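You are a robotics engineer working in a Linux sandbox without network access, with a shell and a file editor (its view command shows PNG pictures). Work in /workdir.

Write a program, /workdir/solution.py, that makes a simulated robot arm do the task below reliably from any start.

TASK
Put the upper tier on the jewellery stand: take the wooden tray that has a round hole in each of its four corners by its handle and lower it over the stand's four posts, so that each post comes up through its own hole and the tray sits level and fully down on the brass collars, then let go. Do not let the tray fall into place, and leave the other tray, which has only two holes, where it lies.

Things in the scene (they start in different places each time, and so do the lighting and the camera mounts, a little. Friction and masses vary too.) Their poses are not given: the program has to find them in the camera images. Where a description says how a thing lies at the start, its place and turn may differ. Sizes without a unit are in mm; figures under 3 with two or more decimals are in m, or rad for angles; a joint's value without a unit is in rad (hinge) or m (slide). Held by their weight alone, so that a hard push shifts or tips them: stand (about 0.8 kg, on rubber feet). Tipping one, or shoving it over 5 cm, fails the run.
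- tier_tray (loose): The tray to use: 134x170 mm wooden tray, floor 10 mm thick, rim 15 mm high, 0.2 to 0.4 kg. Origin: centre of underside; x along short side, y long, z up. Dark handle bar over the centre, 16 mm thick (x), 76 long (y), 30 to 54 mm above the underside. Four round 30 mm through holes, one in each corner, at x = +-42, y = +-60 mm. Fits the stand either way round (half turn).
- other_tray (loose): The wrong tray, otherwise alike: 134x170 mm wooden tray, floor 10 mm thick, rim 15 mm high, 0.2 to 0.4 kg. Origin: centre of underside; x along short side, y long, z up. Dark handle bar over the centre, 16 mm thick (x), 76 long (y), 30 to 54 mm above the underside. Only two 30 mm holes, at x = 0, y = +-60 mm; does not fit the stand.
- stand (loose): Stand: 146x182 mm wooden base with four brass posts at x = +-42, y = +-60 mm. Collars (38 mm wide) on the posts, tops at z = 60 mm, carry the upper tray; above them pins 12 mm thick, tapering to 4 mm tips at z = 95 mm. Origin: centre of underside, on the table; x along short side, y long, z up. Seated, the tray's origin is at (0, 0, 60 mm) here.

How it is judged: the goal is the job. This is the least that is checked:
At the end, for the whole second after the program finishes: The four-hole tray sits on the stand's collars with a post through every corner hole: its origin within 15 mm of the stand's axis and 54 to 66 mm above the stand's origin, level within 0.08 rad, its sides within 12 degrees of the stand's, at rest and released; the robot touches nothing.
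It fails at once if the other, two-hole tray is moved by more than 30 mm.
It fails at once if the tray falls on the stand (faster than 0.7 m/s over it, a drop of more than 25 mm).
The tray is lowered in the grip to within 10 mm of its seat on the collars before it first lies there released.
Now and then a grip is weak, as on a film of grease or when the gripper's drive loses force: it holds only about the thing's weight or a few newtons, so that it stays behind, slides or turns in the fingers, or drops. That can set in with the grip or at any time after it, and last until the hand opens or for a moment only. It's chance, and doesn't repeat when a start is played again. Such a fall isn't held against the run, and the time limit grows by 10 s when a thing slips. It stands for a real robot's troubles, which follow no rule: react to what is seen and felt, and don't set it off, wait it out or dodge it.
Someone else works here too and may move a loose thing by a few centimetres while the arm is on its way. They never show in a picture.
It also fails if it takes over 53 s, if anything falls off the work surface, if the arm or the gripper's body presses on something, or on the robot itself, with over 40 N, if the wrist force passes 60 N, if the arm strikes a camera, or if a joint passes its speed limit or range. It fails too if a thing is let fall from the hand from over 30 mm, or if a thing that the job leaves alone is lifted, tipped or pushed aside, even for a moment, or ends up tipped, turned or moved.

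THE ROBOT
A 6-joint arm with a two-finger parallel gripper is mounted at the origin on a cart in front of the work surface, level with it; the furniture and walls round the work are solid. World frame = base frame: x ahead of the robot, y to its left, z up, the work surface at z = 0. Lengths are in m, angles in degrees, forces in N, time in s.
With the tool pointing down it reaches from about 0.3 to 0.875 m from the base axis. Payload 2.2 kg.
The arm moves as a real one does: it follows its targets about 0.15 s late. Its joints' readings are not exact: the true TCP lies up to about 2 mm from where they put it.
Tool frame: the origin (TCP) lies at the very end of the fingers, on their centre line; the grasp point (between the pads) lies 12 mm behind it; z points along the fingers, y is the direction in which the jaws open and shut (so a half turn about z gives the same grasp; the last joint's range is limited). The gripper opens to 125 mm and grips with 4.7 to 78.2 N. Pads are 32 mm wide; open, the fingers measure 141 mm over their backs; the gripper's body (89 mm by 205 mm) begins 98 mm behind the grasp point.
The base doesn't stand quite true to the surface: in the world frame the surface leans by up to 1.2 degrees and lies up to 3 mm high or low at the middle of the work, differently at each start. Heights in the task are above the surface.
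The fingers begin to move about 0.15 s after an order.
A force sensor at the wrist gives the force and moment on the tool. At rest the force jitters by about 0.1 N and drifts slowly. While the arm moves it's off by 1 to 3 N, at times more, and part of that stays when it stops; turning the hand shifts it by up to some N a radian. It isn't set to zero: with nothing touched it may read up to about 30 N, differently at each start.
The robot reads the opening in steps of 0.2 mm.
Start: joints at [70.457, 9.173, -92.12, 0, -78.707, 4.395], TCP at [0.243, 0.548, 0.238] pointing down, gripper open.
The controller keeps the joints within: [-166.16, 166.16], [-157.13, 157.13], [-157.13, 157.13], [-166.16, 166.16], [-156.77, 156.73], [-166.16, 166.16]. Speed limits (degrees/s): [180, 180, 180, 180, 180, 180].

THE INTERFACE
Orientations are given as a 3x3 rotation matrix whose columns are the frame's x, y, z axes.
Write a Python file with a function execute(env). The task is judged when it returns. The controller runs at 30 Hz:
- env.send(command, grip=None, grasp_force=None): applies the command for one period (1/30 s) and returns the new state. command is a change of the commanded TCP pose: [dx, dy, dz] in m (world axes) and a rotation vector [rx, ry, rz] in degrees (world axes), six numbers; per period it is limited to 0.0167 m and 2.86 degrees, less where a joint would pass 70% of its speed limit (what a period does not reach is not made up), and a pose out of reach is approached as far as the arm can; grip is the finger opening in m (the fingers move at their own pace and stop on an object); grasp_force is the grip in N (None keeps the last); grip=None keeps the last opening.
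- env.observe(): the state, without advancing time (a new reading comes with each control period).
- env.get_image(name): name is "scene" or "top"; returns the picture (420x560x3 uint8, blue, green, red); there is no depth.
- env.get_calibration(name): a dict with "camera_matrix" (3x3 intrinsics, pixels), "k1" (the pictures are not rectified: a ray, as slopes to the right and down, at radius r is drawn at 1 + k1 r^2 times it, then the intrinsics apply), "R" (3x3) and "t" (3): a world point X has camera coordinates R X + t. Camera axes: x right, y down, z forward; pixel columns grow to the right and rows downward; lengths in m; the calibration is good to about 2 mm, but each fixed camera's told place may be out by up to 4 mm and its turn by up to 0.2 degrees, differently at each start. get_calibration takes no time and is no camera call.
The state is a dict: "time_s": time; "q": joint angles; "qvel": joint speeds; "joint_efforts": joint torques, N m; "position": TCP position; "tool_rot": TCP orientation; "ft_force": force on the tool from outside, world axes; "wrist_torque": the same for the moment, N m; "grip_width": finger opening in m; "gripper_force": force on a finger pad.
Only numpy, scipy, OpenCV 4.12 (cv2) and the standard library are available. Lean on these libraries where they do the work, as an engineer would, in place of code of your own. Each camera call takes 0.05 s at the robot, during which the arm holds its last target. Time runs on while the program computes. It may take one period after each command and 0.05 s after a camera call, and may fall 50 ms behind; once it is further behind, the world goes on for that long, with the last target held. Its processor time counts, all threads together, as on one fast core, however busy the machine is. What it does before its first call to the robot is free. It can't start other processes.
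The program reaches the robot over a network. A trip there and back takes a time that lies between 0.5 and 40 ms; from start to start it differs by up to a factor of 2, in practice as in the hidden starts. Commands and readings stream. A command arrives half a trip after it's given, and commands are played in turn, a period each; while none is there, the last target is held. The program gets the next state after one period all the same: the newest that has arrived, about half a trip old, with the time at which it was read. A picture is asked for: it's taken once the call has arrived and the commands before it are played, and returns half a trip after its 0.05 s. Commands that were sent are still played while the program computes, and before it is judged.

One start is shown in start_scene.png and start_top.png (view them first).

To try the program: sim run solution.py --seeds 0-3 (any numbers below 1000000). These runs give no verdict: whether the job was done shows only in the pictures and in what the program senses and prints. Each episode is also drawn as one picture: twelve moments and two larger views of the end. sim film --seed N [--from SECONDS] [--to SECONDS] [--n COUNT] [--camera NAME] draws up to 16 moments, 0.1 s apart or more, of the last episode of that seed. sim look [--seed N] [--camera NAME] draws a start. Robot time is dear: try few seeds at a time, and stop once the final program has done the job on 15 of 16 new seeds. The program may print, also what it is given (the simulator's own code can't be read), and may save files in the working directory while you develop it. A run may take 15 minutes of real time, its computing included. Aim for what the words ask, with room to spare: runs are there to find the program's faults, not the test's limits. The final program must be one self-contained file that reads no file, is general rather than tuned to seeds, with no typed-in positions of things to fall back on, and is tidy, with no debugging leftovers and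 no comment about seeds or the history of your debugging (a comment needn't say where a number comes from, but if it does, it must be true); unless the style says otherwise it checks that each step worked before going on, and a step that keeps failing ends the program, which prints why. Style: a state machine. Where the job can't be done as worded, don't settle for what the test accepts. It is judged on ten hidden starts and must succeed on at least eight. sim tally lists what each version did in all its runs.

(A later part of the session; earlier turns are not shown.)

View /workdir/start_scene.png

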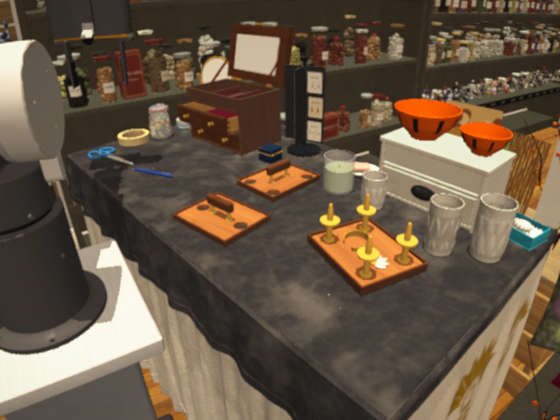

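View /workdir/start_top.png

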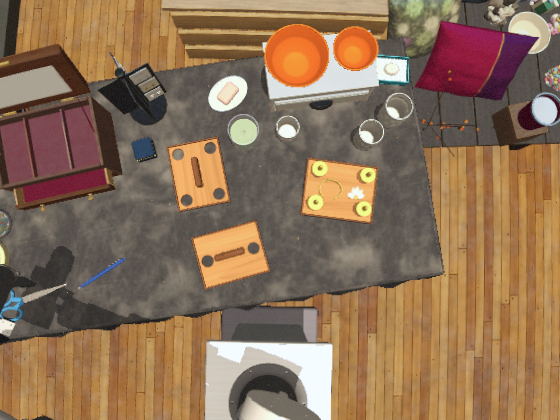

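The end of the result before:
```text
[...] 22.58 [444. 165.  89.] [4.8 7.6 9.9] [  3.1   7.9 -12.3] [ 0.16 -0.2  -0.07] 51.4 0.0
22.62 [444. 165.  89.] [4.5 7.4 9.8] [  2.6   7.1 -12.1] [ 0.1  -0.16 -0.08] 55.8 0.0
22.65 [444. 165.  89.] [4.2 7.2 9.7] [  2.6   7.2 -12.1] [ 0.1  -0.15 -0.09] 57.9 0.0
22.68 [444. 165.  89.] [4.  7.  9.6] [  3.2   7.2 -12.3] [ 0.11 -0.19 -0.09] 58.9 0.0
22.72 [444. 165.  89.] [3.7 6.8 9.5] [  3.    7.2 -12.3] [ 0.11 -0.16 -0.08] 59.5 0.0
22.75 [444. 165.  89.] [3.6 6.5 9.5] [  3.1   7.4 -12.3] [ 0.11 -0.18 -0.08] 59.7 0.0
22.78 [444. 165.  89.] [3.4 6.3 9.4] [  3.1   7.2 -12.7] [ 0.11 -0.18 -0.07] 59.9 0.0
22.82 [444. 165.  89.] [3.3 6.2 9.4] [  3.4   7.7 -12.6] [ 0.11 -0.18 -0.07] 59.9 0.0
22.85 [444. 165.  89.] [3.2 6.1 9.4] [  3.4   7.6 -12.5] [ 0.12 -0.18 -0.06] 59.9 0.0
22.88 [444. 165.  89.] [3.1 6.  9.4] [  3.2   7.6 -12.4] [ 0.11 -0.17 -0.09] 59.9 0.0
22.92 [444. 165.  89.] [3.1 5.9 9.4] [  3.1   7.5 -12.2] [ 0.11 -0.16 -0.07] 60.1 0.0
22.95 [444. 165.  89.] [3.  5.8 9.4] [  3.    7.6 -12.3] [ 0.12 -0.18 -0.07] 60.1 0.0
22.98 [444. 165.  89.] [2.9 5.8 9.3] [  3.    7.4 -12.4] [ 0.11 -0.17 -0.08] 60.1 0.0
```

```bash
cd /workdir; cat > vis.py <<'E'
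import cv2
import numpy as np
from scipy.optimize import differential_evolution, least_squares
from scipy.spatial.transform import Rotation

# Geometry of the things (m), each in its own frame.
POSTS = np.array([(x, y) for x in (-0.042, 0.042) for y in (-0.060, 0.060)])
TRAY_HALF = np.array([0.067, 0.085])
STAND_HALF = np.array([0.073, 0.091])
HANDLE_HALF = np.array([0.008, 0.038])
HOLE_RADIUS, COLLAR_RADIUS = 0.015, 0.019
FLOOR_Z, RIM_Z, HANDLE_Z = 0.010, 0.015, (0.030, 0.054)
SEAT_Z, TIP_Z = 0.060, 0.095
RIM_WIDTH, BASE_Z, COLLAR_THICKNESS = 0.004, (0.001, 0.020), 0.004

WOOD, BRASS, SHADE = range(3)


def pose(position=(0, 0, 0), rotvec=(0, 0, 0)):
    matrix = np.eye(4)
    matrix[:3, :3] = cv2.Rodrigues(np.array(rotvec, float))[0]
    matrix[:3, 3] = position
    return matrix


def apply(frame, points):
    return points @ frame[:3, :3].T + frame[:3, 3]


def heading(frame):
    return np.arctan2(frame[1, 0], frame[0, 0])


class Camera:
    def __init__(self, calibration):
        self.matrix, self.k1 = np.array(calibration["camera_matrix"]), calibration["k1"]
        self.from_world = np.eye(4)
        self.from_world[:3, :3], self.from_world[:3, 3] = calibration["R"], calibration["t"]

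    @property
    def centre(self):
        return np.linalg.inv(self.from_world)[:3, 3]

    def project(self, points, correction=np.eye(4)):
        local = apply(correction @ self.from_world, points)
        slopes = local[..., :2] / local[..., 2:]
        slopes = slopes * (1 + self.k1 * np.sum(slopes ** 2, axis=-1, keepdims=True))
        return slopes * np.diag(self.matrix)[:2] + self.matrix[:2, 2]


class View:
    def __init__(self, camera, picture):
        self.camera = camera
        blue, green, red = cv2.split(picture.astype(np.float32))
        wood = np.clip((red - blue) / (red + blue + 20) / 0.35, 0.2, 1)
        brass = np.clip((2 * green - red - blue) / (red + green + 20) / 0.2, 0, 1)
        shade = -np.log(red + 10) * 1.2
        self.cues = cv2.merge([wood, brass, shade])

    def sample(self, pixels):
        return cv2.remap(self.cues, pixels.astype(np.float32), None, cv2.INTER_LINEAR,
                         borderMode=cv2.BORDER_REPLICATE)


def wall(xy, normals, heights, cue, overhead=False):
    return np.column_stack([xy, normals, np.tile([*heights, cue, overhead], (len(xy), 1))])


def rectangle(half, outward, heights, cue, overhead=False):
    sides = []
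    for normal in np.array([(1, 0), (0, 1), (-1, 0), (0, -1)]):
        along = np.abs(normal[::-1])
        reach = along @ half - 0.006
        xy = normal * half + np.outer(np.linspace(-reach, reach, int(reach / 0.004) + 1), along)
        sides.append(wall(xy, np.tile(outward * normal, (len(xy), 1)), heights, cue, overhead))
    return np.vstack(sides)


def circles(centres, radius, outward, heights, cue, overhead=False):
    angles = np.linspace(0, 2 * np.pi, 12, endpoint=False)
    rays = np.column_stack([np.cos(angles), np.sin(angles)])
    return np.vstack([wall(c + radius * rays, outward * rays, heights, cue, overhead) for c in centres])

def mk(RIM_WIDTH=RIM_WIDTH,BASE_Z=BASE_Z,COLLAR_THICKNESS=COLLAR_THICKNESS):
  TRAY = np.vstack([
    rectangle(TRAY_HALF, 1, (0, RIM_Z), WOOD),
    rectangle(TRAY_HALF - RIM_WIDTH, -1, (FLOOR_Z, RIM_Z), SHADE),
    circles(POSTS, HOLE_RADIUS, -1, (0, FLOOR_Z), WOOD, overhead=True),
    rectangle(HANDLE_HALF, 1, HANDLE_Z, SHADE, overhead=True)])
  STAND = np.vstack([
    rectangle(STAND_HALF, 1, BASE_Z, WOOD),
    circles(POSTS, COLLAR_RADIUS, 1, (SEAT_Z - COLLAR_THICKNESS, SEAT_Z), BRASS)])
  return TRAY,STAND
TRAY,STAND=mk()

def contour(model, frame, camera):
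    eye = apply(np.linalg.inv(frame), camera.centre)
    if eye[2] < 0.85 * np.linalg.norm(eye):
        model = model[model[:, 7] == 0]
    xy, normals = model[:, :2], model[:, 2:4]
    facing = np.sum((eye[:2] - xy) * normals, axis=1) > 0
    points = np.column_stack([xy, np.where(facing, model[:, 4], model[:, 5])])
    tangents = np.column_stack([-normals[:, 1], normals[:, 0], np.zeros(len(xy))])
    pixels = camera.project(apply(frame, points))
    along = camera.project(apply(frame, points + 0.001 * tangents)) - pixels
    across = np.column_stack([-along[:, 1], along[:, 0]]) / np.linalg.norm(along, axis=1, keepdims=True)
    return points, pixels, across, model[:, 6].astype(int)


class Edges:
    def __init__(self, view, model, frame, reach):
        self.camera = view.camera
        points, pixels, across, cues = contour(model, frame, view.camera)
        offsets = np.arange(-reach - 1.5, reach + 1.6, 0.25)
        rows = np.arange(len(points))
        profile = view.sample(pixels[:, None] + offsets[:, None] * across[:, None])[rows, :, cues]
        drop = profile[:, :-8] - profile[:, 8:]
        offsets = offsets[4:-4]
        best = np.argmax(drop, axis=1)
        found = (drop[rows, best] > 0.2) & (best > 0) & (best < len(offsets) - 1)
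        weight = np.maximum(drop - 0.7 * drop[rows, best, None], 0) * (np.abs(offsets - offsets[best, None]) < 1.3)
        shift = weight @ offsets / (weight.sum(axis=1) + 1e-9)
        self.expected = len(points)
        self.cues=cues[found]; self.all=pixels
        self.points, self.across = points[found], across[found]
        self.pixels = (pixels + shift[:, None] * across)[found]

    def errors(self, frame, correction=np.eye(4)):
        return np.sum((self.camera.project(apply(frame, self.points), correction) - self.pixels) * self.across, axis=1)

    def support(self, frame):
        return np.sum(np.abs(self.errors(frame)) < 0.8) / self.expected

def soften(e,s=0.5):
    return np.sign(e)*s*np.sqrt(np.log1p((e/s)**2))
E
cat > t1.py <<'E'
from vis import *; import pickle,glob,time,proto,sys
np.set_printoptions(suppress=True,linewidth=200,precision=2)
def ba(views,models,xs):
    sig=np.r_[[.0025]*3,[.002]*3,[.0025]*3,[.002]*3,.002,.012,.012,np.tile([.01,.01,.1],len(xs))]
    def un(x):
        x=x*sig; tab=pose([.5,0,x[12]],[x[13],x[14],0])@pose([-.5,0,0])
        return [pose(x[0:3],x[3:6]),pose(x[6:9],x[9:12])],[tab@pose([a[0]+d[0],a[1]+d[1],0],[0,0,a[2]+d[2]]) for a,d in zip(xs,x[15:].reshape(-1,3))]
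    x=np.zeros(len(sig)); base=[v.camera.from_world.copy() for v in views]
    for reach in(5,3,2):
        C,F=un(x)
        for v,c,b in zip(views,C,base): v.camera.from_world=c@b
        E=[[Edges(v,m,f,reach) for m,f in zip(models,F)] for v in views]
        for v,b in zip(views,base): v.camera.from_world=b
        def res(x):
            C,F=un(x); return np.concatenate([x]+[soften(e.errors(f,c),reach/4) for row,c in zip(E,C) for e,f in zip(row,F)])
        r=least_squares(res,x,method='lm',xtol=1e-3,ftol=1e-3); x=r.x
    C,F=un(x)
    for v,c,b in zip(views,C,base): v.camera.from_world=c@b
    return x*sig,F,E
def draw(im,E,F):
    c=np.mean(E.all,0); o=np.round(c)-60; z=cv2.resize(cv2.getRectSubPix(im,(121,121),tuple(o+60)),None,fx=4,fy=4,interpolation=cv2.INTER_CUBIC)
    for p in E.all: cv2.circle(z,tuple(np.round((p-o+.5)*4-.5).astype(int)),1,(255,0,0),-1)
    for p,e in zip(E.pixels,E.errors(F)): cv2.circle(z,tuple(np.round((p-o+.5)*4-.5).astype(int)),1,(0,255,0) if abs(e)<.8 else (0,0,255),-1)
    return z
if __name__=='__main__':
  D=[pickle.load(open(f,'rb')) for f in sorted(glob.glob('data/c*.pkl'))]
  X=[[proto.det(d['top'][0],d['top_cal'],k)[1:] for k in(0,1)] for d in D]
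  rows=[]
  for kw in [{},dict(RIM_WIDTH=.003),dict(RIM_WIDTH=.005),dict(BASE_Z=(.001,.016)),dict(BASE_Z=(.001,.024)),dict(BASE_Z=(.003,.02))]:
    M=mk(**kw); st={}
    for d,xs in zip(D,X):
        V=[View(Camera(d[n+'_cal']),d[n][0]) for n in('top','scene')]
        t=time.time(); x,F,E=ba(V,M,xs)
        if not kw:
            print((x[:15]*1e3).round(1),round(time.time()-t,2),np.array([e.support(f) for r in E for e,f in zip(r,F)]))
            rows.append(np.hstack([draw(d[n][0],e,f) for n,r in zip(('top','scene'),E) for e,f in zip(r,F)]))
        for i,r in enumerate(E):
            for j,(e,f) in enumerate(zip(r,F)):
                er=e.errors(f)
                for c,z,x in zip(e.cues,e.points[:,2],er): st.setdefault((i,j,int(c),round(float(z),3)),[]).append(x)
    print(kw)
    print('  '.join(f"{k}:{np.median(v):.2f}/{np.median(np.abs(v-np.median(v))):.2f}" for k,v in sorted(st.items())))
  cv2.imwrite('pics/fit.png',np.vstack(rows[:4]))
E
OMP_NUM_THREADS=1 python3 t1.py
```

View /workdir/pics/fit.png

```text
[-0.2 -0.4 -0.6  0.5  0.  -0.  -0.4 -1.5 -1.4  1.1 -0.5  0.5  1.7 14.4  6.5] 0.11 [0.71 1.   0.74 0.67]
[  1.3   0.3   0.9  -0.2   1.6  -0.4  -0.5   0.8   2.5   0.2  -0.1   0.3  -1.9   5.3 -11.7] 0.1 [0.72 1.   0.76 0.69]
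[ 0.4 -0.9 -0.2  0.9  0.3  0.7 -1.4  0.2  0.2  0.1 -1.4 -0.3 -0.  13.9 -3.5] 0.1 [0.82 1.   0.69 0.74]
[-1.   1.5  1.1 -1.4 -0.9  0.8  2.2  0.3 -0.  -0.3  0.3 -0.2 -0.9  4.1 14.1] 0.14 [0.87 1.   0.82 0.56]
[-0.   0.5 -0.5 -0.5 -0.3  1.5  0.6 -1.9 -0.7  0.5 -0.9 -0.8  1.6 -5.  11.4] 0.1 [0.69 1.   0.6  0.75]
[ 0.6  1.6  0.1 -1.1  0.4  1.4  1.5  0.3  2.  -0.3 -0.7 -0.2 -0.9 15.   6.6] 0.1 [0.82 1.   0.66 0.82]
{}
(0, 0, 0, 0.0):-0.09/0.22  (0, 0, 0, 0.01):-0.42/0.11  (0, 0, 0, 0.015):-0.04/0.10  (0, 0, 2, 0.01):0.92/0.53  (0, 0, 2, 0.015):1.25/0.17  (0, 0, 2, 0.03):0.00/0.26  (0, 0, 2, 0.054):0.23/0.15  (0, 1, 0, 0.001):0.07/0.09  (0, 1, 0, 0.02):0.02/0.09  (0, 1, 1, 0.056):0.02/0.13  (0, 1, 1, 0.06):0.07/0.11  (1, 0, 0, 0.0):0.13/0.12  (1, 0, 0, 0.015):0.06/0.12  (1, 0, 2, 0.01):0.02/0.15  (1, 0, 2, 0.015):1.54/0.21  (1, 1, 0, 0.001):0.14/0.12  (1, 1, 0, 0.02):0.13/0.15  (1, 1, 1, 0.056):1.00/0.35  (1, 1, 1, 0.06):0.46/0.26
{'RIM_WIDTH': 0.003}
(0, 0, 0, 0.0):-0.06/0.21  (0, 0, 0, 0.01):-0.44/0.12  (0, 0, 0, 0.015):-0.07/0.09  (0, 0, 2, 0.01):0.60/0.58  (0, 0, 2, 0.015):0.81/0.17  (0, 0, 2, 0.03):0.03/0.29  (0, 0, 2, 0.054):0.22/0.15  (0, 1, 0, 0.001):0.07/0.09  (0, 1, 0, 0.02):0.02/0.09  (0, 1, 1, 0.056):0.03/0.14  (0, 1, 1, 0.06):0.07/0.11  (1, 0, 0, 0.0):0.22/0.13  (1, 0, 0, 0.015):-0.09/0.12  (1, 0, 2, 0.01):-0.21/0.16  (1, 0, 2, 0.015):1.21/0.38  (1, 1, 0, 0.001):0.14/0.13  (1, 1, 0, 0.02):0.11/0.16  (1, 1, 1, 0.056):0.98/0.39  (1, 1, 1, 0.06):0.45/0.26
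{'RIM_WIDTH': 0.005}
(0, 0, 0, 0.0):-0.10/0.21  (0, 0, 0, 0.01):-0.40/0.11  (0, 0, 0, 0.015):-0.03/0.10  (0, 0, 2, 0.01):1.22/0.55  (0, 0, 2, 0.015):1.66/0.19  (0, 0, 2, 0.03):-0.04/0.24  (0, 0, 2, 0.054):0.25/0.17  (0, 1, 0, 0.001):0.07/0.08  (0, 1, 0, 0.02):0.02/0.09  (0, 1, 1, 0.056):0.01/0.13  (0, 1, 1, 0.06):0.07/0.12  (1, 0, 0, 0.0):0.06/0.11  (1, 0, 0, 0.015):0.17/0.14  (1, 0, 2, 0.01):0.21/0.18  (1, 0, 2, 0.015):1.90/0.17  (1, 1, 0, 0.001):0.14/0.12  (1, 1, 0, 0.02):0.17/0.15  (1, 1, 1, 0.056):0.99/0.33  (1, 1, 1, 0.06):0.45/0.26
{'BASE_Z': (0.001, 0.016)}
(0, 0, 0, 0.0):-0.09/0.23  (0, 0, 0, 0.01):-0.43/0.12  (0, 0, 0, 0.015):-0.04/0.09  (0, 0, 2, 0.01):0.89/0.51  (0, 0, 2, 0.015):1.24/0.16  (0, 0, 2, 0.03):0.01/0.26  (0, 0, 2, 0.054):0.29/0.21  (0, 1, 0, 0.001):0.01/0.09  (0, 1, 0, 0.016):-0.04/0.09  (0, 1, 1, 0.056):0.03/0.16  (0, 1, 1, 0.06):0.09/0.10  (1, 0, 0, 0.0):0.29/0.19  (1, 0, 0, 0.015):0.07/0.15  (1, 0, 2, 0.01):-0.04/0.17  (1, 0, 2, 0.015):1.50/0.38  (1, 1, 0, 0.001):-0.10/0.11  (1, 1, 0, 0.016):-0.50/0.30  (1, 1, 1, 0.056):0.52/0.35  (1, 1, 1, 0.06):0.97/0.33
{'BASE_Z': (0.001, 0.024)}
(0, 0, 0, 0.0):-0.09/0.20  (0, 0, 0, 0.01):-0.44/0.12  (0, 0, 0, 0.015):-0.06/0.10  (0, 0, 2, 0.01):0.94/0.55  (0, 0, 2, 0.015):1.26/0.17  (0, 0, 2, 0.03):-0.00/0.27  (0, 0, 2, 0.054):0.22/0.14  (0, 1, 0, 0.001):0.13/0.09  (0, 1, 0, 0.024):0.12/0.13  (0, 1, 1, 0.056):0.04/0.15  (0, 1, 1, 0.06):0.01/0.10  (1, 0, 0, 0.0):0.11/0.13  (1, 0, 0, 0.015):0.03/0.12  (1, 0, 2, 0.01):0.03/0.14  (1, 0, 2, 0.015):1.52/0.21  (1, 1, 0, 0.001):0.24/0.13  (1, 1, 0, 0.024):1.23/0.34  (1, 1, 1, 0.056):1.17/0.40  (1, 1, 1, 0.06):0.31/0.26
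{'BASE_Z': (0.003, 0.02)}
(0, 0, 0, 0.0):-0.08/0.22  (0, 0, 0, 0.01):-0.42/0.10  (0, 0, 0, 0.015):-0.02/0.09  (0, 0, 2, 0.01):0.95/0.55  (0, 0, 2, 0.015):1.19/0.17  (0, 0, 2, 0.03):0.02/0.31  (0, 0, 2, 0.054):0.21/0.14  (0, 1, 0, 0.003):0.08/0.07  (0, 1, 0, 0.02):0.01/0.08  (0, 1, 1, 0.056):0.05/0.15  (0, 1, 1, 0.06):0.04/0.10  (1, 0, 0, 0.0):0.24/0.13  (1, 0, 0, 0.015):0.04/0.11  (1, 0, 2, 0.01):-0.01/0.16  (1, 0, 2, 0.015):1.45/0.21  (1, 1, 0, 0.003):-0.08/0.10  (1, 1, 0, 0.02):-0.07/0.15  (1, 1, 1, 0.056):1.27/0.37  (1, 1, 1, 0.06):0.24/0.25
```

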